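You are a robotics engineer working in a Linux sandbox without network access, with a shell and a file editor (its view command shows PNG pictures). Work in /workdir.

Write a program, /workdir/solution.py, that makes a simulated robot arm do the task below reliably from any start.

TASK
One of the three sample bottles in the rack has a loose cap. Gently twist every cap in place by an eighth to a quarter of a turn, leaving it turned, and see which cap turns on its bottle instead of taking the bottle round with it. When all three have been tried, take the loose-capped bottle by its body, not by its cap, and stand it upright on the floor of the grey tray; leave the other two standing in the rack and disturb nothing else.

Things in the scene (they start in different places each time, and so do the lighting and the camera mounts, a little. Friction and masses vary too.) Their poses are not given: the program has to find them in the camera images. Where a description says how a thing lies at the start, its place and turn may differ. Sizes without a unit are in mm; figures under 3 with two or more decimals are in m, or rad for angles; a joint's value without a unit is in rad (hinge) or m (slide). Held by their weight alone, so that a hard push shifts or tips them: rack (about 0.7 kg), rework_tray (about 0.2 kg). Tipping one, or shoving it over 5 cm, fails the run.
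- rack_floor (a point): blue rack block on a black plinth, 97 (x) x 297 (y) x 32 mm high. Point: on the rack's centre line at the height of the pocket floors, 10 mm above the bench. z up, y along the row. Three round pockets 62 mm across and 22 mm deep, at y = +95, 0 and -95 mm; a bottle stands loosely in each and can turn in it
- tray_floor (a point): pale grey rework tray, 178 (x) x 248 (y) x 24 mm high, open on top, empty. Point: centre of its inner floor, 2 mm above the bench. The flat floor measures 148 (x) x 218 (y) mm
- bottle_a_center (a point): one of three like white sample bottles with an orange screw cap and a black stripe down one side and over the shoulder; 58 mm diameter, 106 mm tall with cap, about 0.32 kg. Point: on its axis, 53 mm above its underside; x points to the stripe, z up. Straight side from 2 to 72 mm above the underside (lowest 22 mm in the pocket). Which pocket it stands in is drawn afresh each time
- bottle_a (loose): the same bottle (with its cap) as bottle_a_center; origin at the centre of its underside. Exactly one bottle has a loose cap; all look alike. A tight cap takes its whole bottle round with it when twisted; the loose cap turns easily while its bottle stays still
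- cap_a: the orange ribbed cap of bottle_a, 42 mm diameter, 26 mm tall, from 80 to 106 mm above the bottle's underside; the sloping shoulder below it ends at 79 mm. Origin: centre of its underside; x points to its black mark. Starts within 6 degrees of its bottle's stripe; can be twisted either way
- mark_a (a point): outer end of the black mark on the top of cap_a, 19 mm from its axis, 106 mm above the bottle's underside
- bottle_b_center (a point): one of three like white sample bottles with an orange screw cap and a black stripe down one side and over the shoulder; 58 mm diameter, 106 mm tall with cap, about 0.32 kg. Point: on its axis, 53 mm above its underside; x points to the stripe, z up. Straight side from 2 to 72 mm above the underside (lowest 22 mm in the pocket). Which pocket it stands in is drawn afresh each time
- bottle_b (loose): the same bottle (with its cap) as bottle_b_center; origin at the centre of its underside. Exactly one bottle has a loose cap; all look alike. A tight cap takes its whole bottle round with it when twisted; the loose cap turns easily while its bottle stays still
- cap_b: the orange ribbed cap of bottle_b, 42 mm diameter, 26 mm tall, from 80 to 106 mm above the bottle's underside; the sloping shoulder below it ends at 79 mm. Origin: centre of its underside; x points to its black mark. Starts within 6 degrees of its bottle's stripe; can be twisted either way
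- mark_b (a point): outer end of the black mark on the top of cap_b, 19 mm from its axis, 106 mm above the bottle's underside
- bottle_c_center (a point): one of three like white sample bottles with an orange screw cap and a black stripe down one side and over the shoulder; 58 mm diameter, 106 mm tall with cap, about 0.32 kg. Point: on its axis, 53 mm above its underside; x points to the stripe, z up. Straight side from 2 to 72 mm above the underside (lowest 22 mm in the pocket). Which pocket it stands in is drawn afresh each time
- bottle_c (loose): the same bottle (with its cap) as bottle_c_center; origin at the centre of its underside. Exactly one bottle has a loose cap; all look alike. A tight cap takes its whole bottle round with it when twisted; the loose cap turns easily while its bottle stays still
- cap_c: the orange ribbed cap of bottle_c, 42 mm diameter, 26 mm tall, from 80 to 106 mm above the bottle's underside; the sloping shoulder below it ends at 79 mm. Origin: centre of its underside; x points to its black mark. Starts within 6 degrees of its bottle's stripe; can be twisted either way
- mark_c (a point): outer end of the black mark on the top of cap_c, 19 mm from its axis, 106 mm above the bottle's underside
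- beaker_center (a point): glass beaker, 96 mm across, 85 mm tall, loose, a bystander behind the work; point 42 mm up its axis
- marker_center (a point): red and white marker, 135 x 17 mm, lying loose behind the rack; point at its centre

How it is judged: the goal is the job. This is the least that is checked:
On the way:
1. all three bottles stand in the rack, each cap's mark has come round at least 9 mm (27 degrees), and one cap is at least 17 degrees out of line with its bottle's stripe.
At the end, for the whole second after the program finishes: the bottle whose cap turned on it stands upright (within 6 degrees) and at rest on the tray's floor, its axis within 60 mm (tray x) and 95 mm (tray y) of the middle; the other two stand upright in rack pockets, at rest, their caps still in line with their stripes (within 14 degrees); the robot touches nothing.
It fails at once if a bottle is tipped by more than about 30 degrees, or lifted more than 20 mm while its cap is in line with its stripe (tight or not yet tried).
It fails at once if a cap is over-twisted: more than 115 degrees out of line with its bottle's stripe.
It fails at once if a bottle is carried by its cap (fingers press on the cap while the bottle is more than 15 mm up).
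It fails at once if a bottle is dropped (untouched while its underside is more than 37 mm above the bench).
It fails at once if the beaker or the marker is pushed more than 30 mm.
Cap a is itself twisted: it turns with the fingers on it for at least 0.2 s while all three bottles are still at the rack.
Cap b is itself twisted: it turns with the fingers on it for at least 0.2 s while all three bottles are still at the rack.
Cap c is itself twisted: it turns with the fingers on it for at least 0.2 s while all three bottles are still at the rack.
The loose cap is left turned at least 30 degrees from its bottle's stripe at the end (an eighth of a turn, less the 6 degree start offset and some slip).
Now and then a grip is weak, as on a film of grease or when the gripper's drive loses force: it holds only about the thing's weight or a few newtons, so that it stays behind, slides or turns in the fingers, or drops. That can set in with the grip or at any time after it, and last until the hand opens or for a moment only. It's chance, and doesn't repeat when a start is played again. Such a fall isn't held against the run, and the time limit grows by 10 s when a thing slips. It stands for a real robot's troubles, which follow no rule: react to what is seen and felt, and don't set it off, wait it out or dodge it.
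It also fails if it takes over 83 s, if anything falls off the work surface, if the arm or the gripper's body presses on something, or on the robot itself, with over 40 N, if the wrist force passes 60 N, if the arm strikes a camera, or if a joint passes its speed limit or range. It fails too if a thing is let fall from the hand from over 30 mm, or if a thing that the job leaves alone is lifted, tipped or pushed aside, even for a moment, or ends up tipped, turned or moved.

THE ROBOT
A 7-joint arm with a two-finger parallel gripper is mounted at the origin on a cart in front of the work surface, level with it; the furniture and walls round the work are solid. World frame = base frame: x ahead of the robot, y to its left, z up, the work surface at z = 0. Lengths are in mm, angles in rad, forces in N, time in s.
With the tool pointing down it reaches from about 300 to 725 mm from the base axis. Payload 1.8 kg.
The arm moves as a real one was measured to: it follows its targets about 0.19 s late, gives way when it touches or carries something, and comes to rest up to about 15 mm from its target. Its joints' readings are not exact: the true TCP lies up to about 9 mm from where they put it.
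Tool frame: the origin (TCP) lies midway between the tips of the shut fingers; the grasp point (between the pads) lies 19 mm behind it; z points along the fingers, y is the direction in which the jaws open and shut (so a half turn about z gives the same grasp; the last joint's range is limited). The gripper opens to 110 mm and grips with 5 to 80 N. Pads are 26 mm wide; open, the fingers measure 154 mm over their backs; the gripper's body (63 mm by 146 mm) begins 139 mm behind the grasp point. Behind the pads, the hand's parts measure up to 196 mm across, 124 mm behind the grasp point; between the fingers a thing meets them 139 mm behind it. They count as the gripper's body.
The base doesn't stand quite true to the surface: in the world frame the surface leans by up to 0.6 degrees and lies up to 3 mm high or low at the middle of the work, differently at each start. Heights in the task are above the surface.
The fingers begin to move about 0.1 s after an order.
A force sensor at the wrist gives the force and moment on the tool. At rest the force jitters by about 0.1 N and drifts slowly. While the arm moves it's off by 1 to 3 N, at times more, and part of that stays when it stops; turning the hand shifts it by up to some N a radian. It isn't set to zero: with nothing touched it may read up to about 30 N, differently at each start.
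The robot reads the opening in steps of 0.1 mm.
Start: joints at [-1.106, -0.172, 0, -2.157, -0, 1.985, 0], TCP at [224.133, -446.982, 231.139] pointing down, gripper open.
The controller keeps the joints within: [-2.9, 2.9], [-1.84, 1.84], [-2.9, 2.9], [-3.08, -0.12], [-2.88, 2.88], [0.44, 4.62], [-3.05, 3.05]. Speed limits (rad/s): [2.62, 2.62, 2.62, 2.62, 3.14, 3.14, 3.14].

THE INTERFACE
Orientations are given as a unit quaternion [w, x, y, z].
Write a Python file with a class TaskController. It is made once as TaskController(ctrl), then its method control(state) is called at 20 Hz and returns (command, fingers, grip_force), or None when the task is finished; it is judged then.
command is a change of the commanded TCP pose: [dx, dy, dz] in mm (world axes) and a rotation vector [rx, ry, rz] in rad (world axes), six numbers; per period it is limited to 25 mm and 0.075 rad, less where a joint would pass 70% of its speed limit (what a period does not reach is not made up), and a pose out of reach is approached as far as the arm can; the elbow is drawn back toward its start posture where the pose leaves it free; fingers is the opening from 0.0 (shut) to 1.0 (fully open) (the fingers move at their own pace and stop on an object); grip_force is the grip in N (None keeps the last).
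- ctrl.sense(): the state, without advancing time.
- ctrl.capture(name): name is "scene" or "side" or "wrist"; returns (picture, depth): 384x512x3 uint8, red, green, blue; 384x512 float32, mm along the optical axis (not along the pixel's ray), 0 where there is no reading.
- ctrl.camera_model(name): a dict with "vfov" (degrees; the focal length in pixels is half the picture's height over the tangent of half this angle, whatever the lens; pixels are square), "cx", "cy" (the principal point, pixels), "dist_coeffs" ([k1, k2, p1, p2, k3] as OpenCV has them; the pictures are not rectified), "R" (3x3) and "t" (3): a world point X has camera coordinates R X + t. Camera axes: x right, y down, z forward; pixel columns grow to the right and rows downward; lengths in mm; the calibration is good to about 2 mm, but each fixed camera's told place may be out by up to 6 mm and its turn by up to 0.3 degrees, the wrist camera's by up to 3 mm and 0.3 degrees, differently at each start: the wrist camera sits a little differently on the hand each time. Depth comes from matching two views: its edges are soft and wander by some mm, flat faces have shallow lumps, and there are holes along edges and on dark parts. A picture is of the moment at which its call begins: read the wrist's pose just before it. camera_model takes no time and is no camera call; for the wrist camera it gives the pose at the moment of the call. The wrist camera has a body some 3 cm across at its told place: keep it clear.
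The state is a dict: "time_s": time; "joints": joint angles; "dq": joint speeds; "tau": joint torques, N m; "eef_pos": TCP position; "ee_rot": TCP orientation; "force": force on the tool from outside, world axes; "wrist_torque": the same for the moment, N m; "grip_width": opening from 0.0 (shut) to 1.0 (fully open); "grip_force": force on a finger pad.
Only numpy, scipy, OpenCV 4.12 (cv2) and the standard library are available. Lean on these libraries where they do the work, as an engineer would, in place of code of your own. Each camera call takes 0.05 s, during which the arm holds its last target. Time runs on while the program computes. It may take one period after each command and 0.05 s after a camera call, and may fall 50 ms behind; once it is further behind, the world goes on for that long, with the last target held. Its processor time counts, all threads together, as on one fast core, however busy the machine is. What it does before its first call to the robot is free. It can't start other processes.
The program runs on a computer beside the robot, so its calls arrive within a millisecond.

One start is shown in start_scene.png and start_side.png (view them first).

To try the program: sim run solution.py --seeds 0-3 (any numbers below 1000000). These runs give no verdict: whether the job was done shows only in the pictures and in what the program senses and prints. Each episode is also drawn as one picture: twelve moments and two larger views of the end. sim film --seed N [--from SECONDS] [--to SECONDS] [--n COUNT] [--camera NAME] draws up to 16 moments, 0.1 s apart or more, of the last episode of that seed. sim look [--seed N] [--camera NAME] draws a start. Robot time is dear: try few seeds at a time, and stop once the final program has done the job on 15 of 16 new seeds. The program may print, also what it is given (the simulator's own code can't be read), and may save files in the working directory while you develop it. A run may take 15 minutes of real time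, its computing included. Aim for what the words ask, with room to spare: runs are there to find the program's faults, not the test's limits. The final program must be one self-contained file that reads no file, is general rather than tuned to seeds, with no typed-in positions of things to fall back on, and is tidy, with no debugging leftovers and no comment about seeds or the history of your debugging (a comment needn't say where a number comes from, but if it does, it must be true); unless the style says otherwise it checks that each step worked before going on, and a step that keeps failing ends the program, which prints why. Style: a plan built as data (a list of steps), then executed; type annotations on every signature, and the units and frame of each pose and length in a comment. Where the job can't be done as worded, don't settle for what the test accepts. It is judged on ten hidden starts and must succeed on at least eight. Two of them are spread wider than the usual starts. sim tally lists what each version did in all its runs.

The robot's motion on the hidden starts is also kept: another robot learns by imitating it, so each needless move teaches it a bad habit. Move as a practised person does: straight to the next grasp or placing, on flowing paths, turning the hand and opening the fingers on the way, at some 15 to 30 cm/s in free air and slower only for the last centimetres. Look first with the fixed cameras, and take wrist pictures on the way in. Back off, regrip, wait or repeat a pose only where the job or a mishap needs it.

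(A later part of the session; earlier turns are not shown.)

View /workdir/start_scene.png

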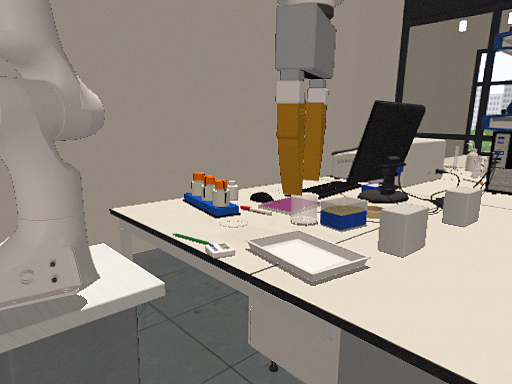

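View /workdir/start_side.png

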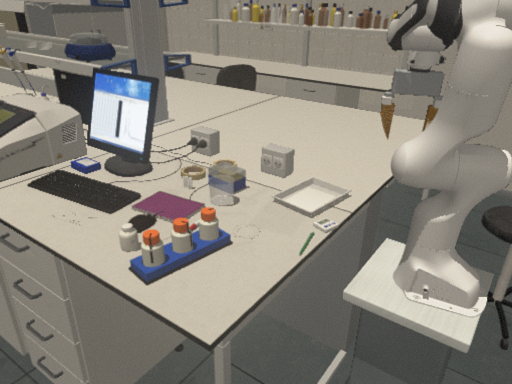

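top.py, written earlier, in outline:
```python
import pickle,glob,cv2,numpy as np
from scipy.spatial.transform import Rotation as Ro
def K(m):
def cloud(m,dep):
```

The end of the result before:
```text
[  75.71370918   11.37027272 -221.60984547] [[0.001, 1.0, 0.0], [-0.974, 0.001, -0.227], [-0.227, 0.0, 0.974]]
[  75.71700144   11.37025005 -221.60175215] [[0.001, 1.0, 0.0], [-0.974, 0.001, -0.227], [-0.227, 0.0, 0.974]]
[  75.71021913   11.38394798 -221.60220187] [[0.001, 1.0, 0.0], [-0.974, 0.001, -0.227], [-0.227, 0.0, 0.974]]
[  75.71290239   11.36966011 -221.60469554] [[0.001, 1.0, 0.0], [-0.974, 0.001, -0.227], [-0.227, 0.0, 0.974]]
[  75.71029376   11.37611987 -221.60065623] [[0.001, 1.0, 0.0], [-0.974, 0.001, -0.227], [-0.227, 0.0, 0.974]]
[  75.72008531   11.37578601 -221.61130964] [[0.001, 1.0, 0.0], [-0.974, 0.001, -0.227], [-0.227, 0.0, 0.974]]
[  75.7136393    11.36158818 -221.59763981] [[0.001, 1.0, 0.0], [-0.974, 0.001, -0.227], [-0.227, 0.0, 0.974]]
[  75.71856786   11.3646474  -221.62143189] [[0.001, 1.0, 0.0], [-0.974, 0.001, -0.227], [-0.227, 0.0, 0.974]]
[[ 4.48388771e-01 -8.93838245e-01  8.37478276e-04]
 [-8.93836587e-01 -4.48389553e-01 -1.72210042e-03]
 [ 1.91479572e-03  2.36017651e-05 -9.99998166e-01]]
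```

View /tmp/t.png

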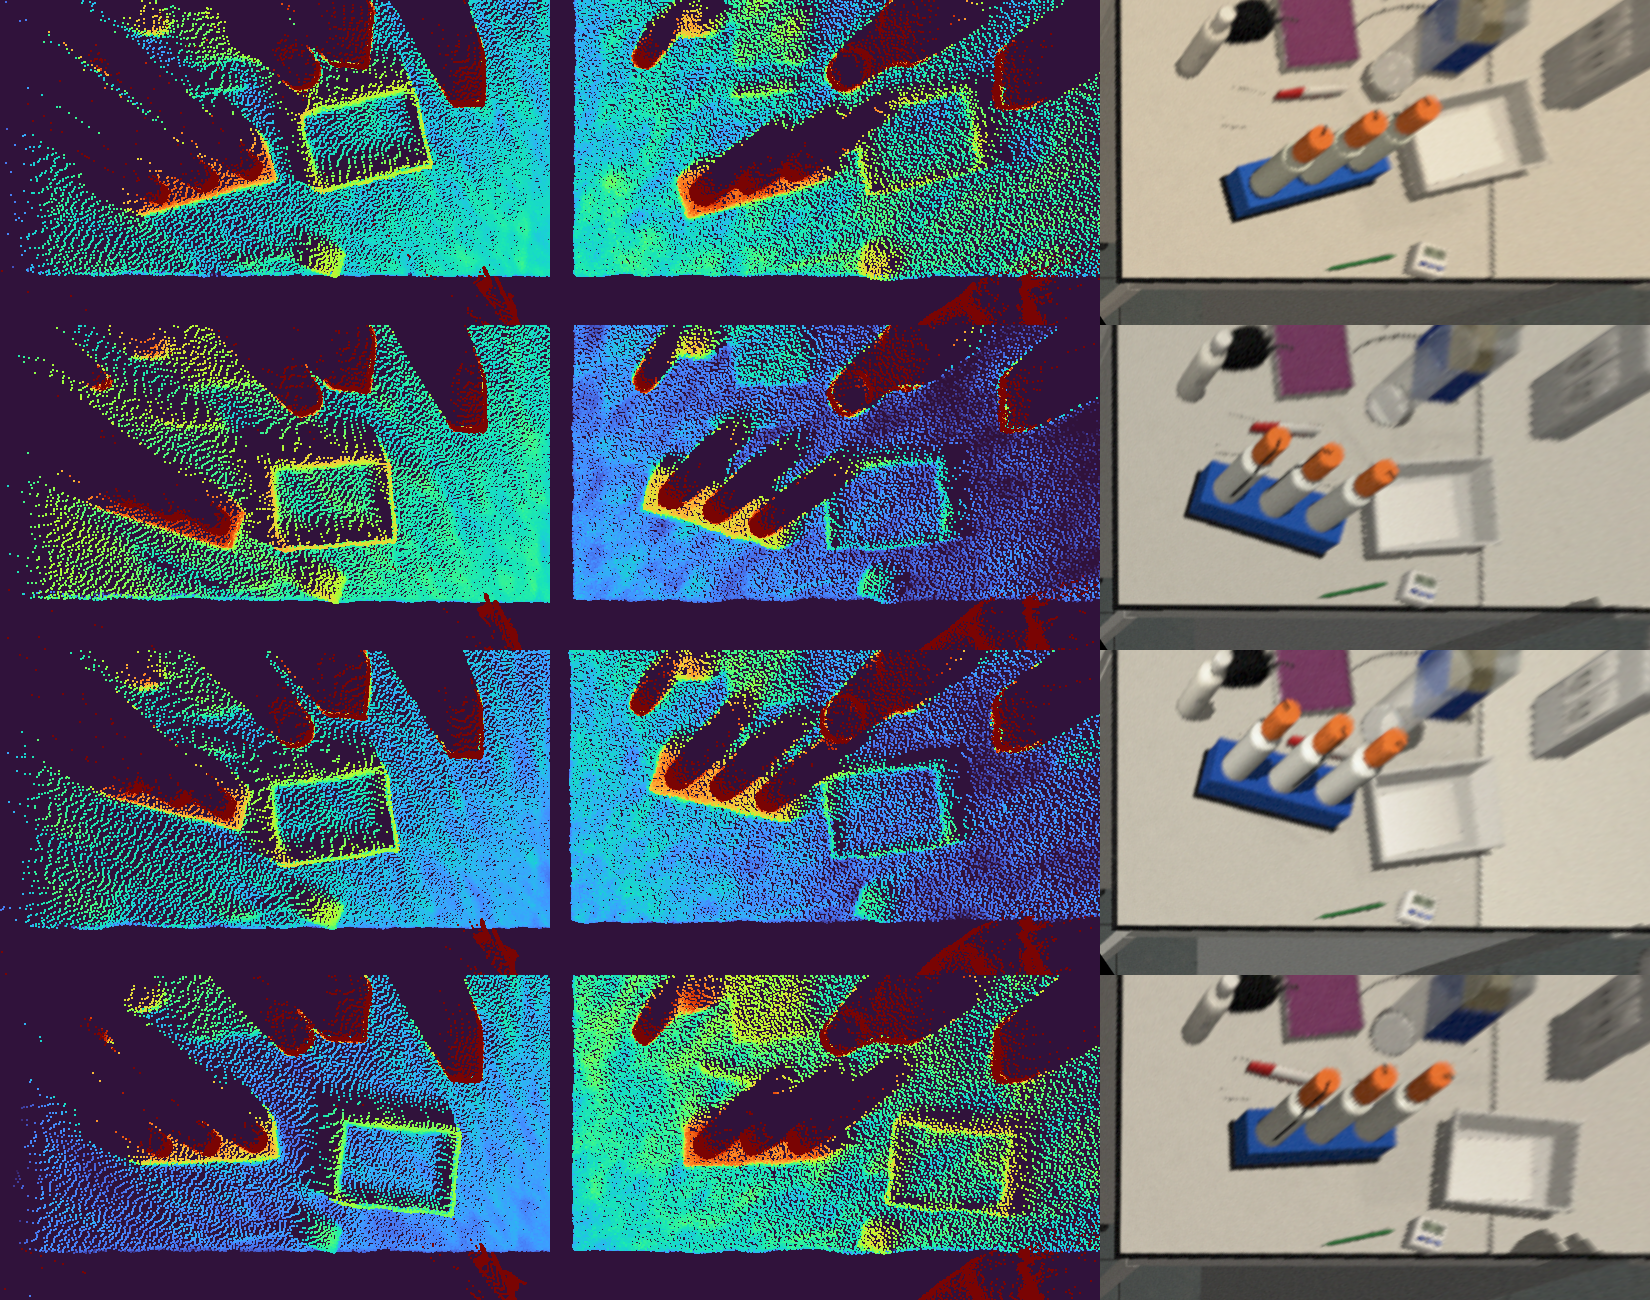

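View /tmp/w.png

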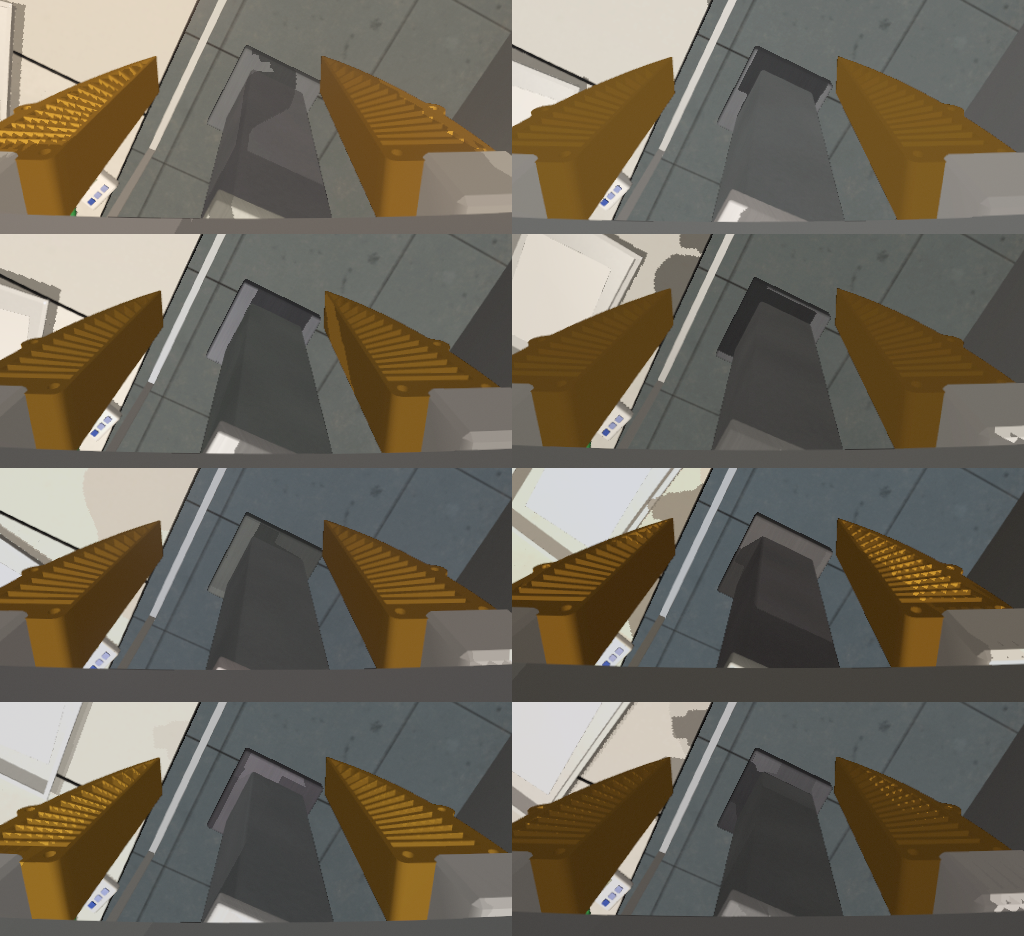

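```bash
cd /workdir; cat > per.py <<'E'
import cv2, numpy as np
from top import K, cloud, D
CELL=4.; X0,Y0=200.,-640.; NX,NY=160,320
def level(P,ok):
    Q=P[ok&(np.abs(P[...,2])<30)&(np.hypot(P[...,0],P[...,1])>330)&(np.hypot(P[...,0],P[...,1])<800)][::5]
    A=np.c_[Q[:,:2],np.ones(len(Q))]; c=np.array([0,0,np.median(Q[:,2])])
    for tol in (12,7,4):
        k=np.abs(A@c-Q[:,2])<tol; c=np.linalg.lstsq(A[k],Q[k,2],rcond=None)[0]
    return c
def raster(P):
    return np.histogram2d(P[:,0],P[:,1],bins=(NX,NY),range=((X0,X0+NX*CELL),(Y0,Y0+NY*CELL)))[0].astype('f4')
def orange(im):
    h=cv2.cvtColor(im,cv2.COLOR_RGB2HSV); return (h[...,0]>=4)&(h[...,0]<=16)&(h[...,1]>130)&(h[...,2]>60)
import time
out=[]
for d in D:
    t=time.time();pts=[];res=[]
    for n in ('scene','side'):
        m,im,dep=d[n];P=cloud(m,dep);c=level(P,dep>0);C=-m['R'].T@m['t']
        # slide along the rays so the bench is at z=0
        h=P[...,2]-(P[...,:2]@c[:2]+c[2])
        Q=np.dstack([P[...,:2],h]); pts.append(Q[dep>0])
        o=orange(im)&(dep>0)&(h>80)&(h<130)&(np.hypot(P[...,0],P[...,1])<800)
        from scipy.cluster.vq import kmeans2
        q=Q[o]; ys=np.percentile(q[:,1],[15,50,85]); cc,_=kmeans2(q,np.c_[np.full(3,q[:,0].mean()),ys,np.full(3,105)],minit='matrix')
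        print(n,c.round(3),len(q),cc.round(0).tolist(), np.median(cv2.cvtColor(im,cv2.COLOR_RGB2HSV)[o],0))
    Q=np.vstack(pts)
    rim=raster(Q[(Q[:,2]>11)&(Q[:,2]<30)]); flat=raster(Q[np.abs(Q[:,2]-1)<8]); 
    rim=cv2.GaussianBlur(np.minimum(rim,2)/2,(0,0),1); 
    g=(np.arange(81)-40)*CELL; gx,gy=np.meshgrid(g,g,indexing='ij'); best=(-9,)
    for a in np.radians(np.arange(-90,90,4)):
        u=np.abs(gx*np.cos(a)+gy*np.sin(a)); v=np.abs(-gx*np.sin(a)+gy*np.cos(a)); e=np.maximum(u-89,v-124)
        ring=(e>-12)&(e<0); ins=e<-22
        s=cv2.filter2D(rim,-1,(ring/ring.sum()-ins/ins.sum()).astype('f4'),borderType=cv2.BORDER_CONSTANT)
        i,j=np.unravel_index(s.argmax(),s.shape)
        if s[i,j]>best[0]: best=(s[i,j],X0+(i+.5)*CELL,Y0+(j+.5)*CELL,np.degrees(a),s)
    s=best[4].copy(); cv2.circle(s,(int((best[2]-Y0)/CELL),int((best[1]-X0)/CELL)),15,0,-1)
    print('tray',np.round(best[:4],2),s.max(),time.time()-t)
    out.append(cv2.resize((rim*255).astype('u1')[::-1,::-1],None,fx=1.5,fy=1.5))
cv2.imwrite('/tmp/t.png',np.vstack([np.hstack(out[i:i+2]) for i in range(0,8,2)]))
cv2.imwrite('/tmp/w.png',np.vstack([np.hstack([cv2.resize(d['wrist'][1][190:260,a:a+70,::-1],None,fx=5,fy=5,interpolation=0) for a in (110,300)for d in D[i:i+2]]) for i in (0,2,4)]))
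E
python3 per.py
```

View /tmp/t.png

View /tmp/w.png

```text
scene [-3.000e-03  2.000e-03  3.268e+00] 254 [[517.0, 50.0, 100.0], [495.0, 140.0, 100.0], [475.0, 242.0, 100.0]] [ 13. 255. 173.]
side [-5.000e-03 -5.000e-03  5.857e+00] 439 [[515.0, 68.0, 102.0], [491.0, 155.0, 103.0], [464.0, 246.0, 104.0]] [ 11. 203. 143.]
tray [ 4.20e-01  5.74e+02 -1.82e+02  1.40e+01] 0.24842778 1.3469114303588867
scene [0.    0.01  7.649] 169 [[451.0, 117.0, 102.0], [474.0, 201.0, 104.0], [501.0, 291.0, 102.0]] [ 11. 192. 168.]
side [-5.000e-03  7.000e-03 -7.483e+00] 511 [[453.0, 127.0, 107.0], [480.0, 219.0, 105.0], [510.0, 310.0, 107.0]] [ 11. 202. 142.]
tray [ 4.50e-01  4.94e+02 -1.18e+02  6.00e+00] 0.18506241 0.9254848957061768
scene [ 0.006  0.012 -1.978] 206 [[535.0, 101.0, 100.0], [560.0, 189.0, 101.0], [595.0, 288.0, 99.0]] [ 13. 255. 175.]
side [ 8.000e-03  9.000e-03 -9.652e+00] 453 [[554.0, 113.0, 104.0], [572.0, 205.0, 104.0], [595.0, 297.0, 108.0]] [ 11. 202. 192.]
tray [ 3.70e-01  5.18e+02 -1.18e+02  1.00e+01] 0.16899523 0.7079732418060303
scene [ 1.3000e-02 -1.0000e-03 -1.1802e+01] 193 [[519.0, 38.0, 99.0], [517.0, 132.0, 100.0], [508.0, 230.0, 100.0]] [ 13. 255. 148.]
side [ 0.015 -0.005 -2.236] 398 [[520.0, 51.0, 104.0], [516.0, 147.0, 103.0], [509.0, 238.0, 103.0]] [ 11. 204. 119.]
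tray [   0.51  466.   -246.     -6.  ] 0.24963948 0.7147772312164307
scene [-5.000e-03 -3.000e-03  8.139e+00] 177 [[453.0, 229.0, 100.0], [474.0, 316.0, 103.0], [507.0, 409.0, 103.0]] [ 11. 199. 152.]
side [-6.000e-03 -1.000e-03  2.103e+00] 560 [[460.0, 238.0, 105.0], [484.0, 330.0, 106.0], [504.0, 423.0, 109.0]] [ 11.  167.  128.5]
tray [ 4.50e-01  4.86e+02 -9.00e+01 -1.00e+01] 0.20094492 0.7215948104858398
scene [-0.     0.005 -2.311] 207 [[413.0, 232.0, 102.0], [425.0, 321.0, 103.0], [445.0, 422.0, 101.0]] [ 12. 255. 138.]
side [ 0.005  0.009 -1.549] 633 [[416.0, 242.0, 106.0], [425.0, 336.0, 107.0], [439.0, 429.0, 106.0]] [ 12. 202. 129.]
tray [   0.55  442.   -334.    -14.  ] 0.23120473 0.7052991390228271
scene [-0.     0.    10.037] 270 [[485.0, 9.0, 102.0], [494.0, 99.0, 102.0], [500.0, 194.0, 100.0]] [ 12. 214. 189.]
side [ 3.0e-03 -0.0e+00  5.5e+00] 388 [[493.0, 26.0, 104.0], [501.0, 118.0, 104.0], [509.0, 217.0, 105.0]] [ 12. 202. 135.]
tray [   0.52  518.   -342.      2.  ] 0.22414686 0.697019100189209
scene [ 0.007  0.009 -2.137] 240 [[408.0, 94.0, 99.0], [422.0, 182.0, 101.0], [444.0, 273.0, 102.0]] [ 11.  201.5 139. ]
side [0.006 0.005 1.387] 546 [[412.0, 114.0, 106.0], [430.0, 207.0, 105.0], [442.0, 302.0, 107.0]] [ 12.  190.5 130. ]
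tray [   0.53  502.   -298.    -14.  ] 0.22700112 0.8420271873474121
```

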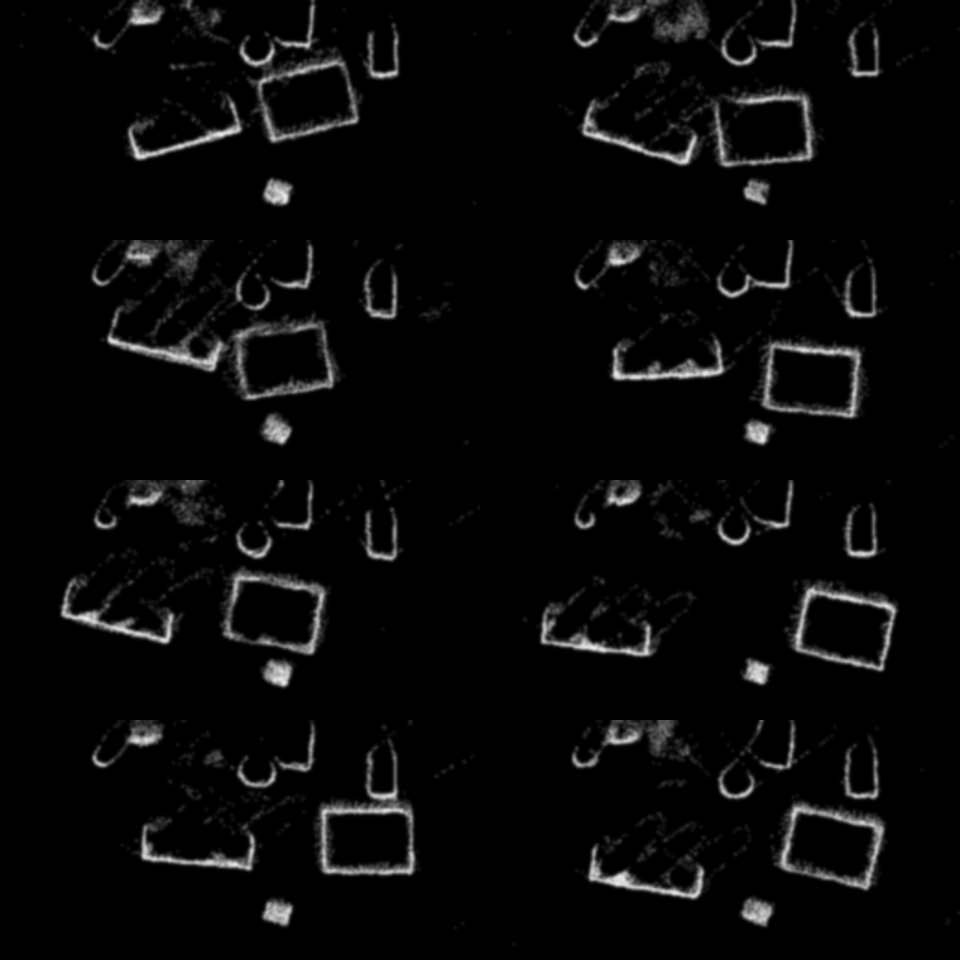

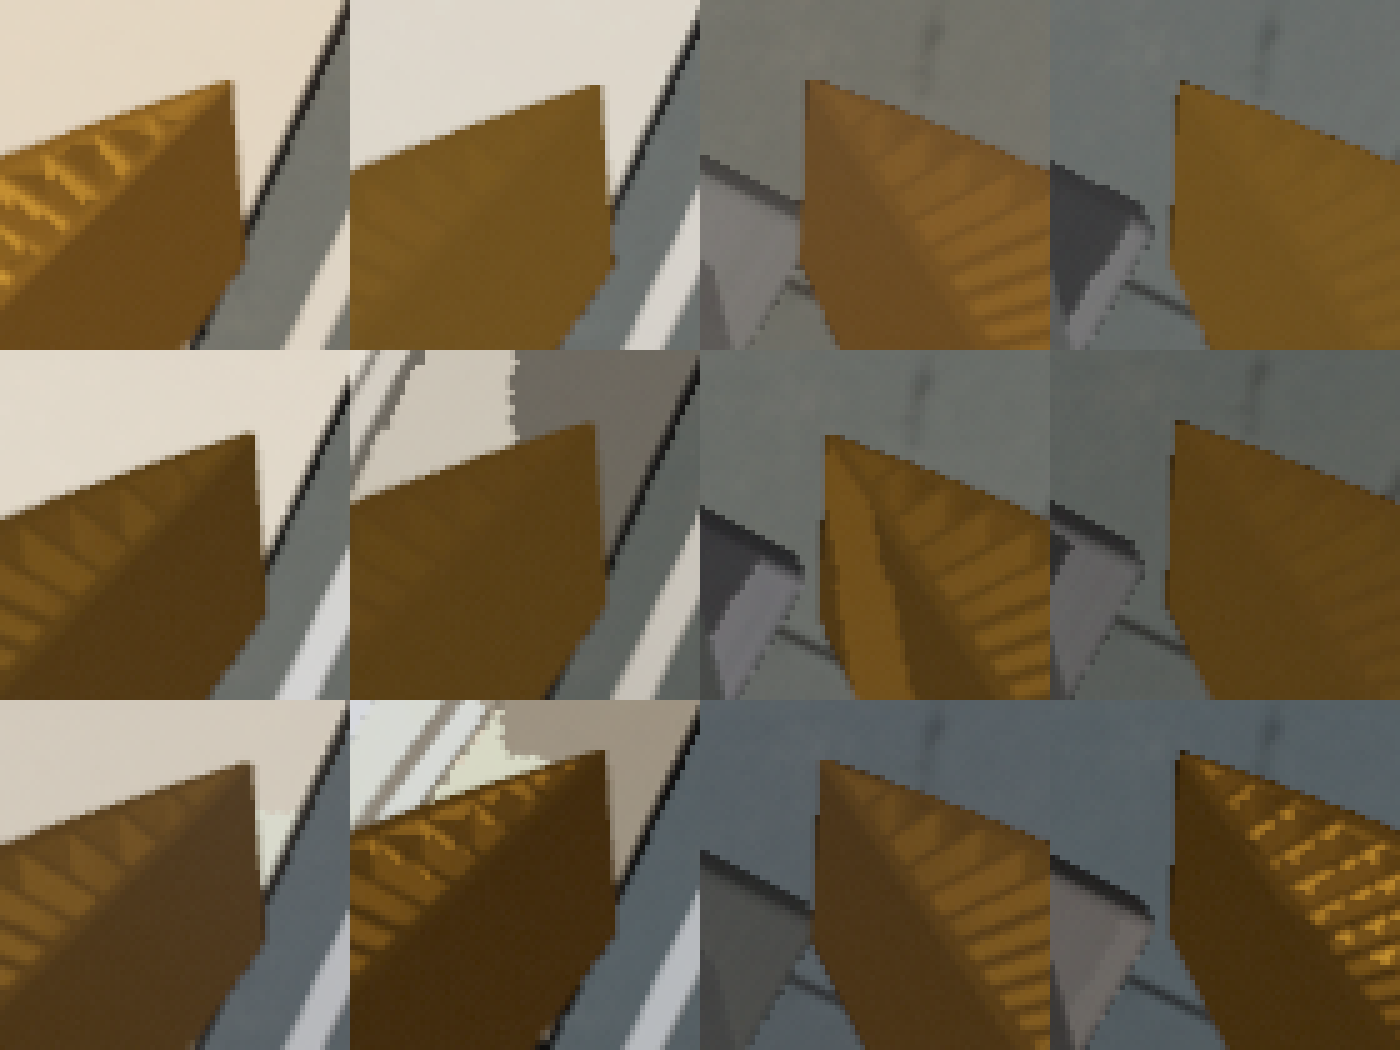

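```bash
cd /workdir; cat > tips.py <<'E'
import cv2, numpy as np
from top import *
for d in D:
    m,im,dep=d['wrist'];s=d['state'];R=Ro.from_quat(s['ee_rot'],scalar_first=True).as_matrix()
    Rc=m['R']@R; C=R.T@(-m['R'].T@m['t']-s['eef_pos'])
    g=np.arange(-30,30,.25); r=[]
    for sg in (-1,1):
        x,y=np.meshgrid(g,sg*(55+np.arange(-15,15,.25)),indexing='ij')
        P=np.stack([x,y,x*0],-1).reshape(-1,3)
        uv=cv2.projectPoints(P,cv2.Rodrigues(Rc)[0],-Rc@C,K(m),m['dist_coeffs'])[0].reshape(x.shape+(2,)).astype('f4')
        p=cv2.remap(im,uv,None,cv2.INTER_LINEAR); h=cv2.cvtColor(p,cv2.COLOR_RGB2HSV)
        k=(h[...,1]>110)&(h[...,0]<30)
        inner=np.where(k.any(1),k.argmax(1),999)*.25+40
        e=np.median(inner[np.abs(g)<7]); on=g[inner<e+1.0]
        r+=[e,on.min(),on.max()]
    P=(cloud(m,dep)-s['eef_pos'])@R
    print(np.round(r,2), 'half',(r[0]+r[3])/2,'y',(r[3]-r[0])/2,'xtop',(r[2]+r[5])/2,'xmid',(r[2]+r[5]+r[1]+r[4])/4)
E
python3 tips.py
cat > probe2.py <<'E'
import numpy as np, pickle
from scipy.spatial.transform import Rotation as Ro
caps=np.array([[515,60],[491,150],[467,243.]]); 
row=np.arctan2(*(caps[2]-caps[0])[::-1]); B=row-np.pi; A=B+1.13
def mj(s): s=np.clip(s,0,1); return s**3*(10-15*s+6*s*s)
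def down(y): return Ro.from_euler('z',y)*Ro.from_euler('x',np.pi)
class TaskController:
    def __init__(s, ctrl):
        s.c=ctrl; st=ctrl.sense(); R=Ro.from_quat(st['ee_rot'],scalar_first=True); x=R.as_matrix()[:,0]
        s.p0=np.r_[st['eef_pos'],np.arctan2(x[1],x[0])]; s.cmd=s.p0[:3].copy(); s.R=R; s.t0=st['time_s']
        s.M=[];t=0;p=s.p0;s.shots=[1.5,2,2.3,2.6,2.9]
        for q,T in [([*caps[0],170,A],3),([*caps[0],135,A],.7),([*caps[0],135,B],1.2),([*caps[1],135,B],.8),([*caps[1],135,A],1.2),([*caps[2],135,A],.8),([*caps[2],135,B],1.2)]:
            q=np.array(q);s.M.append((t,T,q-p));p=q;t+=T+1.;s.shots.append(t-.2)
        s.T=t;s.log=[];s.im=[]
    def control(s,st):
        t=st['time_s']-s.t0
        if t>s.T: pickle.dump((s.log,s.im),open('/workdir/p2.pkl','wb'));return None
        if s.shots and t>=s.shots[0]:
            s.shots.pop(0); s.im.append((s.c.sense(),s.c.camera_model('wrist'),*s.c.capture('wrist'))); t+=.05
        ref=s.p0+sum(d*mj((t+.05-a)/T) for a,T,d in s.M)
        d=ref[:3]-s.cmd; d*=min(1,24/(np.linalg.norm(d)+1e-9)); s.cmd+=d
        r=(down(ref[3])*s.R.inv()).as_rotvec(); r*=min(1,.072/(np.linalg.norm(r)+1e-9)); s.R=Ro.from_rotvec(r)*s.R
        s.log.append((st,s.cmd.copy(),s.R.as_matrix()))
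        return np.r_[d,r],(.7 if t>1 else 1),20
E
sim run probe2.py --seeds 0; cat > pl.py <<'E'
import pickle,numpy as np,cv2
from scipy.spatial.transform import Rotation as Ro
np.set_printoptions(suppress=True,linewidth=200,precision=2)
L,I=pickle.load(open('p2.pkl','rb'))
for st,c,R in L[::4]:
    print(f"{st['time_s']:.2f}",c.round(0),(st['eef_pos']-c).round(1),np.degrees((Ro.from_quat(st['ee_rot'],scalar_first=True)*Ro.from_matrix(R).inv()).as_rotvec()).round(1),st['force'].round(1),st['wrist_torque'][2].round(3),st['joints'],round(st['grip_width']*110,1))
ims=[i[2][...,::-1] for i in I]
cv2.imwrite('/tmp/w.png',np.vstack([np.hstack(ims[i:i+3]) for i in range(0,12,3)]))
E
python3 pl.py; python3 -c "import matplotlib"
```

View /tmp/w.png

```text
[ 58.   -16.    11.25  53.75 -16.25  11.5 ] half 55.875 y -2.125 xtop 11.375 xmid -2.375
[ 55.5  -16.5   10.5   56.5  -16.5   11.25] half 56.0 y 0.5 xtop 10.875 xmid -2.8125
[ 55.   -15.75  10.5   56.25 -16.25  10.75] half 55.625 y 0.625 xtop 10.625 xmid -2.6875
[ 56.   -14.25  12.25  55.75 -14.75  12.75] half 55.875 y -0.125 xtop 12.5 xmid -1.0
[ 55.25 -13.    13.25  55.25 -12.75  14.25] half 55.25 y 0.0 xtop 13.75 xmid 0.4375
[ 54.5  -11.    15.5   56.25 -11.5   15.5 ] half 55.375 y 0.875 xtop 15.5 xmid 2.125
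[ 55.75 -15.75  11.25  57.   -15.75  12.  ] half 56.375 y 0.625 xtop 11.625 xmid -2.0625
[ 56.5  -15.    11.75  55.25 -15.    12.  ] half 55.875 y -0.625 xtop 11.875 xmid -1.5625
seed 0: ran (17.25 s)
  peaks (forces smoothed over 0.04 s; joint_speed as a share of its limit): {'wrist_N': 1.96, 'joint_speed': 0.46}
seed 0 drawn, picture: /workdir/pics/film_9_0.png
1 run
0.00 [ 224. -447.  232.] [-0. -0.  0.] [-0.1 -0.  -0. ] [  5.8  11.2 -18.8] 0.094 [-1.11 -0.17  0.   -2.16 -0.    1.99  0.  ] 109.9
0.20 [ 226. -445.  232.] [-1.5 -2.6  0.3] [-0.1 -0.  -0.3] [  5.6  11.1 -19. ] 0.097 [-1.11 -0.17  0.   -2.16 -0.    1.99 -0.  ] 109.9
0.40 [ 232. -434.  230.] [ -6.6 -13.    1.7] [-0.1 -0.  -1.3] [  5.3  11.  -18.6] 0.097 [-1.11 -0.17  0.   -2.16 -0.    1.99  0.  ] 109.9
0.60 [ 245. -411.  228.] [-12.9 -31.    3.3] [-0.   0.1 -2.7] [  5.   10.4 -18.7] 0.092 [-1.1  -0.17  0.01 -2.16  0.    1.99 -0.  ] 109.9
0.80 [ 266. -376.  223.] [-20.4 -48.5   3.3] [ 0.3  0.6 -4. ] [  4.8  10.7 -19.1] 0.092 [-1.08 -0.19  0.03 -2.18  0.    1.99  0.  ] 109.9
1.00 [ 293. -328.  217.] [-27.9 -62.2   5.2] [ 0.6  1.1 -5. ] [  5.1  10.7 -19.4] 0.076 [-1.04 -0.23  0.06 -2.24  0.01  1.99 -0.  ] 109.9
1.20 [ 325. -272.  210.] [-33.2 -70.5   8. ] [ 0.9  1.4 -5.9] [  5.5  11.5 -19.1] 0.072 [-0.98 -0.29  0.11 -2.3   0.03  1.99  0.  ] 100.9
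1.40 [ 361. -210.  203.] [-35.9 -74.9   9.6] [ 0.8  1.5 -6.5] [  4.7  12.1 -19.2] 0.06 [-0.9  -0.34  0.17 -2.37  0.06  2.    0.02] 77.4
1.65 [ 405. -132.  193.] [-38.7 -75.7  10.2] [ 0.3  1.4 -7. ] [  5.1  12.8 -18.2] 0.029 [-0.78 -0.38  0.25 -2.42  0.09  2.02  0.06] 77.0
1.85 [439. -73. 186.] [-40.9 -75.5  11.6] [-0.1  1.  -6.5] [  5.   10.5 -18.9] 0.048 [-0.69 -0.38  0.31 -2.43  0.12  2.05  0.09] 77.0
2.10 [474. -12. 179.] [-38.9 -56.6   9.1] [-1.   0.4 -5.2] [  4.3  12.8 -18.4] 0.035 [-0.57 -0.34  0.4  -2.41  0.13  2.09  0.15] 77.0
2.30 [498.  31. 174.] [-39.1 -52.    9.3] [-0.4  0.  -5. ] [  3.5  11.7 -18.4] 0.021 [-0.5  -0.28  0.44 -2.37  0.13  2.11  0.18] 77.0
2.55 [509.  50. 171.] [-24.2 -24.6   6.1] [ 0.3  0.1 -2.5] [  3.6  11.  -19. ] 0.025 [-0.43 -0.19  0.46 -2.29  0.1   2.12  0.22] 77.0
2.80 [515.  59. 170.] [-13.3  -7.2   2.5] [ 0.5  0.4 -0.7] [  3.9  10.8 -19.3] 0.009 [-0.38 -0.12  0.47 -2.24  0.07  2.12  0.24] 77.0
3.05 [515.  60. 170.] [-6.7  2.   0.4] [0.7 0.6 0.3] [  3.6  10.7 -18.9] -0.0 [-0.34 -0.08  0.45 -2.21  0.06  2.12  0.25] 77.0
3.25 [515.  60. 170.] [-5.4  1.8  0.2] [0.7 0.6 0.4] [  3.5  10.4 -18.7] 0.004 [-0.32 -0.08  0.42 -2.2   0.05  2.12  0.25] 77.0
3.45 [515.  60. 170.] [-5.2  1.2  0.5] [0.7 0.5 0.4] [  3.2  10.5 -18.8] 0.01 [-0.29 -0.08  0.4  -2.2   0.05  2.12  0.25] 77.0
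3.65 [515.  60. 170.] [-5.2  1.5  0.7] [0.7 0.5 0.4] [  3.1  10.7 -18.8] -0.007 [-0.26 -0.08  0.37 -2.2   0.05  2.12  0.26] 77.0
3.90 [515.  60. 170.] [-5.2  1.6  0.7] [0.7 0.5 0.4] [  3.2  10.4 -19. ] 0.0 [-0.23 -0.08  0.34 -2.2   0.05  2.12  0.26] 77.0
4.10 [515.  60. 168.] [-5.3  1.7  3. ] [0.7 0.5 0.4] [  3.1  10.5 -18.8] 0.002 [-0.21 -0.08  0.32 -2.2   0.04  2.12  0.26] 77.0
4.30 [515.  60. 153.] [-5.3  1.7 17.2] [0.7 0.6 0.4] [  3.1  10.5 -18.4] -0.001 [-0.19 -0.07  0.3  -2.2   0.04  2.12  0.26] 77.0
4.50 [515.  60. 137.] [-1.8  2.2 23.9] [0.8 0.5 0.4] [  3.5  10.6 -18.2] 0.006 [-0.17 -0.06  0.28 -2.21  0.04  2.15  0.27] 77.0
4.70 [515.  60. 135.] [-1.   2.4  8.8] [0.9 0.7 0.4] [  3.2  10.3 -19. ] 0.001 [-0.15 -0.03  0.26 -2.22  0.03  2.19  0.27] 77.0
4.90 [515.  60. 135.] [-1.7  2.6  0.7] [0.9 1.  0.4] [  3.5  10.6 -19.2] 0.011 [-0.13 -0.01  0.25 -2.23  0.03  2.2   0.27] 77.0
5.10 [515.  60. 135.] [-1.5  2.8  0.7] [0.9 1.  0.4] [  3.2  10.6 -18.7] -0.003 [-0.12 -0.01  0.23 -2.23  0.03  2.2   0.27] 77.0
5.30 [515.  60. 135.] [-1.4  2.9  0.7] [0.9 1.  0.4] [  3.3  10.7 -18.8] 0.006 [-0.1  -0.01  0.21 -2.23  0.03  2.2   0.27] 77.0
5.50 [515.  60. 135.] [-1.4  2.9  0.7] [0.9 1.  0.4] [  3.1  10.5 -18.9] 0.006 [-0.09 -0.01  0.2  -2.23  0.02  2.2   0.27] 77.0
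5.75 [515.  60. 135.] [-1.4  2.9  0.7] [0.9 1.  0.8] [  3.3  10.5 -18.8] -0.002 [-0.07 -0.01  0.19 -2.23  0.02  2.2   0.27] 77.0
5.95 [515.  60. 135.] [-1.4  2.8  0.7] [0.9 0.9 6.7] [  3.6  10.5 -18.6] 0.011 [-0.06 -0.01  0.17 -2.23  0.02  2.2   0.28] 77.0
6.15 [515.  60. 135.] [-1.4  2.6  0.8] [ 1.   0.8 16.4] [  3.6  10.9 -18.5] 0.026 [-0.05 -0.01  0.16 -2.23  0.02  2.2   0.38] 77.0
6.35 [515.  60. 135.] [-1.4  2.6  0.8] [ 1.1  0.8 19.9] [  3.9  11.  -18.2] 0.044 [-0.04 -0.01  0.15 -2.23  0.02  2.2   0.6 ] 77.0
6.55 [515.  60. 135.] [-1.4  2.8  0.8] [ 1.   0.8 20.5] [  4.1  10.8 -18.8] 0.066 [-0.04 -0.01  0.15 -2.23  0.02  2.2   0.88] 77.0
6.75 [515.  60. 135.] [-1.4  2.7  0.8] [ 1.   0.9 13.8] [  5.7  11.2 -18.5] 0.083 [-0.03 -0.01  0.14 -2.23  0.02  2.2   1.17] 77.0
6.95 [515.  60. 135.] [-1.4  2.8  0.8] [0.8 0.9 3.5] [  5.9  11.2 -18.4] 0.075 [-0.02 -0.01  0.13 -2.23  0.02  2.2   1.35] 77.0
7.15 [515.  60. 135.] [-1.4  2.6  0.8] [0.8 1.  1. ] [  6.2  11.3 -18.6] 0.091 [-0.01 -0.01  0.13 -2.23  0.02  2.2   1.4 ] 77.0
7.35 [515.  60. 135.] [-1.3  2.3  0.8] [0.8 1.  0.5] [  6.5  11.3 -18.6] 0.09 [-0.01 -0.01  0.12 -2.23  0.02  2.2   1.4 ] 77.0
7.55 [515.  60. 135.] [-1.3  2.3  0.8] [0.8 1.  0.5] [  6.4  11.2 -18.7] 0.089 [ 0.   -0.01  0.11 -2.23  0.02  2.2   1.4 ] 77.0
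7.80 [515.  60. 135.] [-1.3  2.4  0.8] [0.8 1.  0.4] [  6.6  11.3 -18.9] 0.086 [ 0.01 -0.01  0.1  -2.23  0.02  2.2   1.41] 77.0
8.00 [514.  64. 135.] [-0.2 -2.   0.8] [0.8 1.  0.4] [  6.5  11.3 -18.8] 0.089 [ 0.02 -0.01  0.1  -2.23  0.02  2.2   1.41] 77.0
8.20 [506.  95. 135.] [  7.5 -29.4   0.8] [0.8 1.  0.4] [  6.3  10.2 -18.7] 0.089 [ 0.02 -0.01  0.09 -2.23  0.02  2.2   1.41] 77.0
8.40 [495. 134. 135.] [ 13.9 -46.4   0.2] [0.8 1.1 0.3] [  6.6   9.6 -18.2] 0.093 [ 0.06 -0.01  0.1  -2.23  0.02  2.2   1.46] 77.0
8.60 [491. 150. 135.] [  7.7 -19.8  -0.9] [0.6 1.3 0.6] [  6.4  11.4 -19.3] 0.084 [ 0.11 -0.01  0.13 -2.23  0.02  2.2   1.54] 77.0
8.80 [491. 150. 135.] [ 0.2  5.3 -1.2] [0.5 1.3 0.8] [  6.1  12.5 -19. ] 0.078 [ 0.15 -0.01  0.15 -2.23  0.02  2.2   1.58] 77.0
9.00 [491. 150. 135.] [ 0.2  5.  -1.2] [0.5 1.3 0.5] [  6.2  10.9 -18.6] 0.091 [ 0.15 -0.01  0.14 -2.23  0.02  2.2   1.59] 77.0
9.20 [491. 150. 135.] [ 1.1  2.2 -1.2] [0.6 1.3 0.2] [  6.3  10.9 -18.9] 0.095 [ 0.15 -0.01  0.14 -2.23  0.02  2.2   1.59] 77.0
9.40 [491. 150. 135.] [ 1.1  2.3 -1.2] [0.6 1.3 0.2] [  6.4  11.1 -18.7] 0.094 [ 0.16 -0.01  0.13 -2.23  0.02  2.2   1.59] 77.0
9.65 [491. 150. 135.] [ 0.9  2.7 -1.2] [0.6 1.3 0.2] [  6.2  10.9 -18.7] 0.078 [ 0.17 -0.01  0.12 -2.23  0.02  2.2   1.59] 77.0
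9.85 [491. 150. 135.] [ 1.   2.7 -1.2] [ 0.5  1.4 -2.1] [  6.4  11.1 -18.7] 0.079 [ 0.18 -0.01  0.11 -2.23  0.02  2.2   1.59] 77.0
10.05 [491. 150. 135.] [ 0.8  3.  -1.2] [  0.3   1.4 -12.1] [  6.   11.5 -19.1] 0.08 [ 0.19 -0.01  0.11 -2.23  0.02  2.2   1.57] 77.0
10.25 [491. 150. 135.] [ 0.6  3.7 -1.2] [  0.2   1.4 -19.4] [  5.   11.6 -18.6] 0.063 [ 0.2  -0.01  0.1  -2.23  0.02  2.2   1.41] 77.0
10.45 [491. 150. 135.] [ 0.7  3.3 -1.2] [  0.2   1.4 -20.9] [  4.9  11.8 -19.1] 0.06 [ 0.21 -0.01  0.09 -2.23  0.02  2.2   1.15] 77.0
10.65 [491. 150. 135.] [ 0.9  3.  -1.2] [  0.2   1.4 -20.6] [  4.7  10.8 -18.3] 0.04 [ 0.22 -0.01  0.08 -2.23  0.02  2.2   0.87] 77.0
10.85 [491. 150. 135.] [ 0.9  3.  -1.2] [ 0.3  1.3 -7.9] [  3.4  10.6 -19.1] 0.027 [ 0.23 -0.01  0.07 -2.23  0.02  2.2   0.6 ] 77.0
11.05 [491. 150. 135.] [ 1.   3.  -1.1] [ 0.4  1.3 -2.3] [  3.7  10.7 -18.8] 0.006 [ 0.23 -0.01  0.06 -2.23  0.02  2.2   0.51] 77.0
11.25 [491. 150. 135.] [ 0.9  3.3 -1.1] [ 0.4  1.3 -1.3] [  3.2  10.6 -18.8] 0.001 [ 0.23 -0.01  0.06 -2.23  0.02  2.2   0.49] 77.0
11.45 [491. 150. 135.] [ 0.9  3.4 -1.1] [ 0.4  1.3 -1.1] [  3.1  10.7 -19. ] 0.005 [ 0.24 -0.01  0.06 -2.23  0.02  2.2   0.49] 77.0
11.65 [491. 150. 135.] [ 0.9  3.3 -1.1] [ 0.4  1.3 -1. ] [  3.1  10.8 -18.8] 0.006 [ 0.24 -0.01  0.05 -2.23  0.02  2.2   0.49] 77.0
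11.90 [491. 150. 135.] [ 1.   3.1 -1.1] [ 0.3  1.3 -1. ] [  3.3  10.6 -19. ] -0.005 [ 0.24 -0.01  0.05 -2.23  0.02  2.2   0.49] 77.0
12.10 [487. 167. 135.] [  5.2 -13.1  -1.1] [ 0.3  1.3 -1. ] [  3.3  10.2 -19. ] 0.002 [ 0.25 -0.01  0.05 -2.23  0.02  2.2   0.49] 77.0
12.30 [476. 207. 135.] [ 12.9 -44.6  -1.1] [ 0.3  1.2 -0.2] [  3.6   9.4 -19. ] 0.011 [ 0.26 -0.01  0.05 -2.23  0.02  2.2   0.49] 77.0
12.50 [468. 238. 135.] [  9.3 -41.3  -0.8] [0.3 1.1 0.3] [  3.5  11.1 -19. ] 0.006 [ 0.31 -0.01  0.08 -2.23  0.02  2.2   0.55] 77.0
12.70 [467. 243. 135.] [-4.6 -7.8  0.7] [0.3 0.9 0.7] [  2.5  11.6 -18.7] -0.004 [ 0.36 -0.01  0.11 -2.23  0.02  2.2   0.63] 77.0
12.90 [467. 243. 135.] [-7.7  1.8  1.4] [0.4 0.8 0.7] [  3.3  10.9 -18.6] -0.009 [ 0.37 -0.01  0.11 -2.23  0.02  2.2   0.65] 77.0
13.10 [467. 243. 135.] [-6.1 -0.7  0.9] [0.4 0.8 0.3] [  3.5  10.7 -18.9] -0.002 [ 0.37 -0.01  0.11 -2.22  0.02  2.2   0.65] 77.0
13.30 [467. 243. 135.] [-5.5 -1.8  0.8] [0.3 0.8 0.2] [  3.3  10.3 -19. ] 0.006 [ 0.37 -0.01  0.1  -2.22  0.02  2.2   0.65] 77.0
13.50 [467. 243. 135.] [-5.4 -1.8  0.8] [0.4 0.8 0.2] [  3.1  10.6 -18.7] 0.004 [ 0.38 -0.01  0.1  -2.22  0.02  2.2   0.65] 77.0
13.75 [467. 243. 135.] [-5.5 -1.6  0.8] [0.4 0.8 0.5] [  3.   10.5 -18.7] 0.0 [ 0.38 -0.01  0.09 -2.22  0.02  2.2   0.65] 77.0
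13.95 [467. 243. 135.] [-5.5 -1.8  0.8] [0.4 0.8 6.6] [  2.7  10.7 -18.6] 0.01 [ 0.39 -0.01  0.09 -2.22  0.02  2.2   0.65] 77.0
14.15 [467. 243. 135.] [-5.2 -2.2  0.8] [ 0.5  0.8 16.4] [  3.4  11.5 -18.7] 0.024 [ 0.39 -0.01  0.08 -2.22  0.02  2.2   0.74] 77.0
14.35 [467. 243. 135.] [-5.3 -2.1  0.8] [ 0.5  0.8 19.9] [  4.3  11.2 -18.8] 0.041 [ 0.4  -0.01  0.08 -2.22  0.02  2.2   0.97] 77.0
14.55 [467. 243. 135.] [-5.4 -1.8  0.8] [ 0.5  0.8 20.6] [  5.   11.3 -18.9] 0.064 [ 0.4  -0.01  0.07 -2.22  0.02  2.2   1.25] 77.0
14.75 [467. 243. 135.] [-5.5 -1.8  0.8] [ 0.5  0.8 13.8] [  5.5  11.  -18.7] 0.076 [ 0.41 -0.01  0.07 -2.22  0.02  2.2   1.53] 77.0
14.95 [467. 243. 135.] [-5.7 -1.4  0.8] [0.4 0.8 3.5] [  5.9  11.2 -18.9] 0.079 [ 0.41 -0.01  0.06 -2.22  0.02  2.2   1.72] 77.0
15.15 [467. 243. 135.] [-5.6 -1.6  0.7] [0.4 0.9 1. ] [  5.7  11.2 -18.8] 0.096 [ 0.42 -0.01  0.06 -2.22  0.02  2.2   1.76] 77.0
15.35 [467. 243. 135.] [-5.4 -2.   0.7] [0.4 0.9 0.6] [  6.2  10.9 -18.7] 0.087 [ 0.42 -0.01  0.06 -2.22  0.02  2.2   1.77] 77.0
15.55 [467. 243. 135.] [-5.4 -2.   0.7] [0.4 0.9 0.5] [  6.2  10.8 -18.9] 0.082 [ 0.42 -0.01  0.05 -2.22  0.02  2.2   1.77] 77.0
15.75 [467. 243. 135.] [-5.4 -1.9  0.7] [0.4 0.9 0.5] [  6.4  10.9 -18.9] 0.093 [ 0.42 -0.01  0.05 -2.22  0.02  2.2   1.77] 77.0
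Traceback (most recent call last):
  File "<string>", line 1, in <module>
    import matplotlib
ModuleNotFoundError: No module named 'matplotlib'
```

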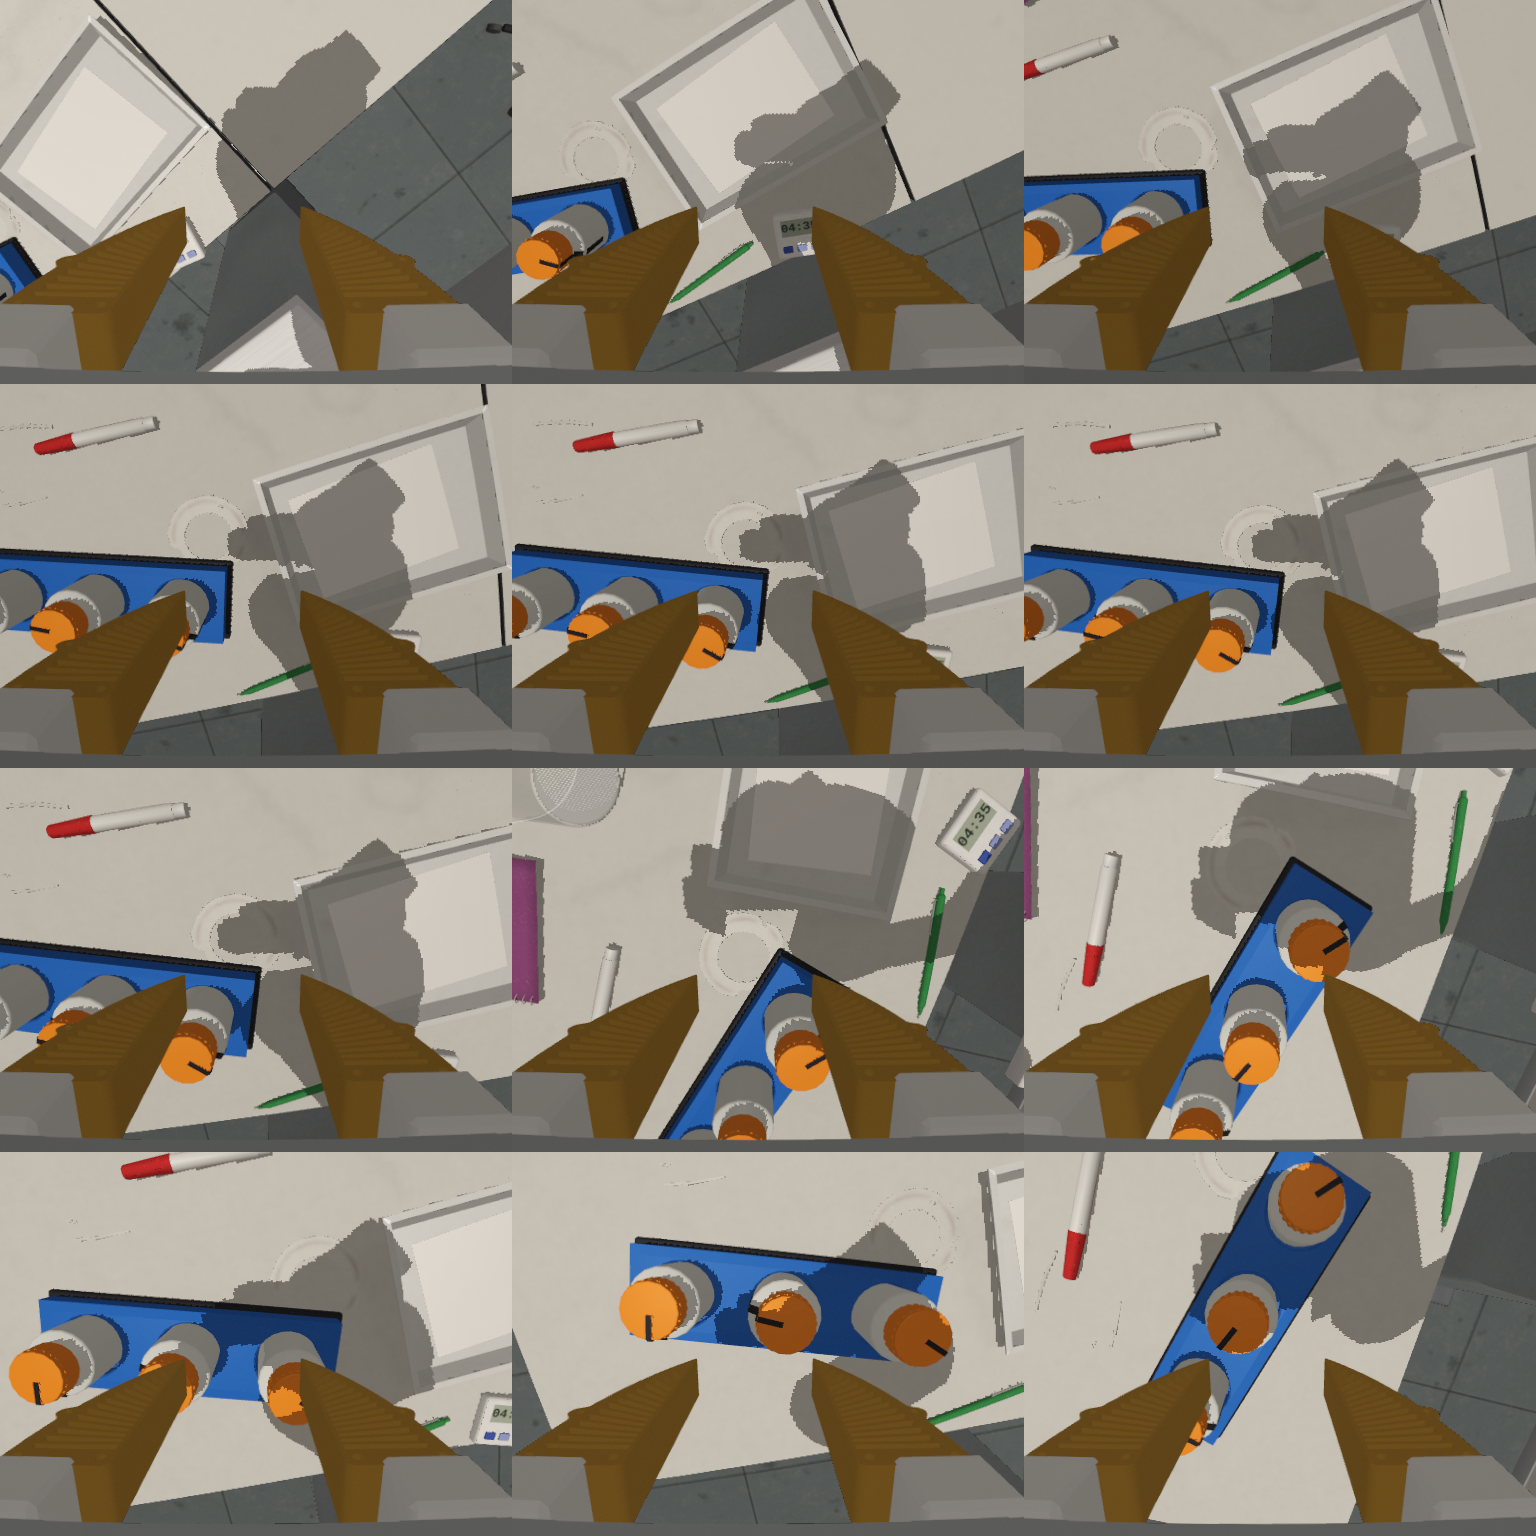

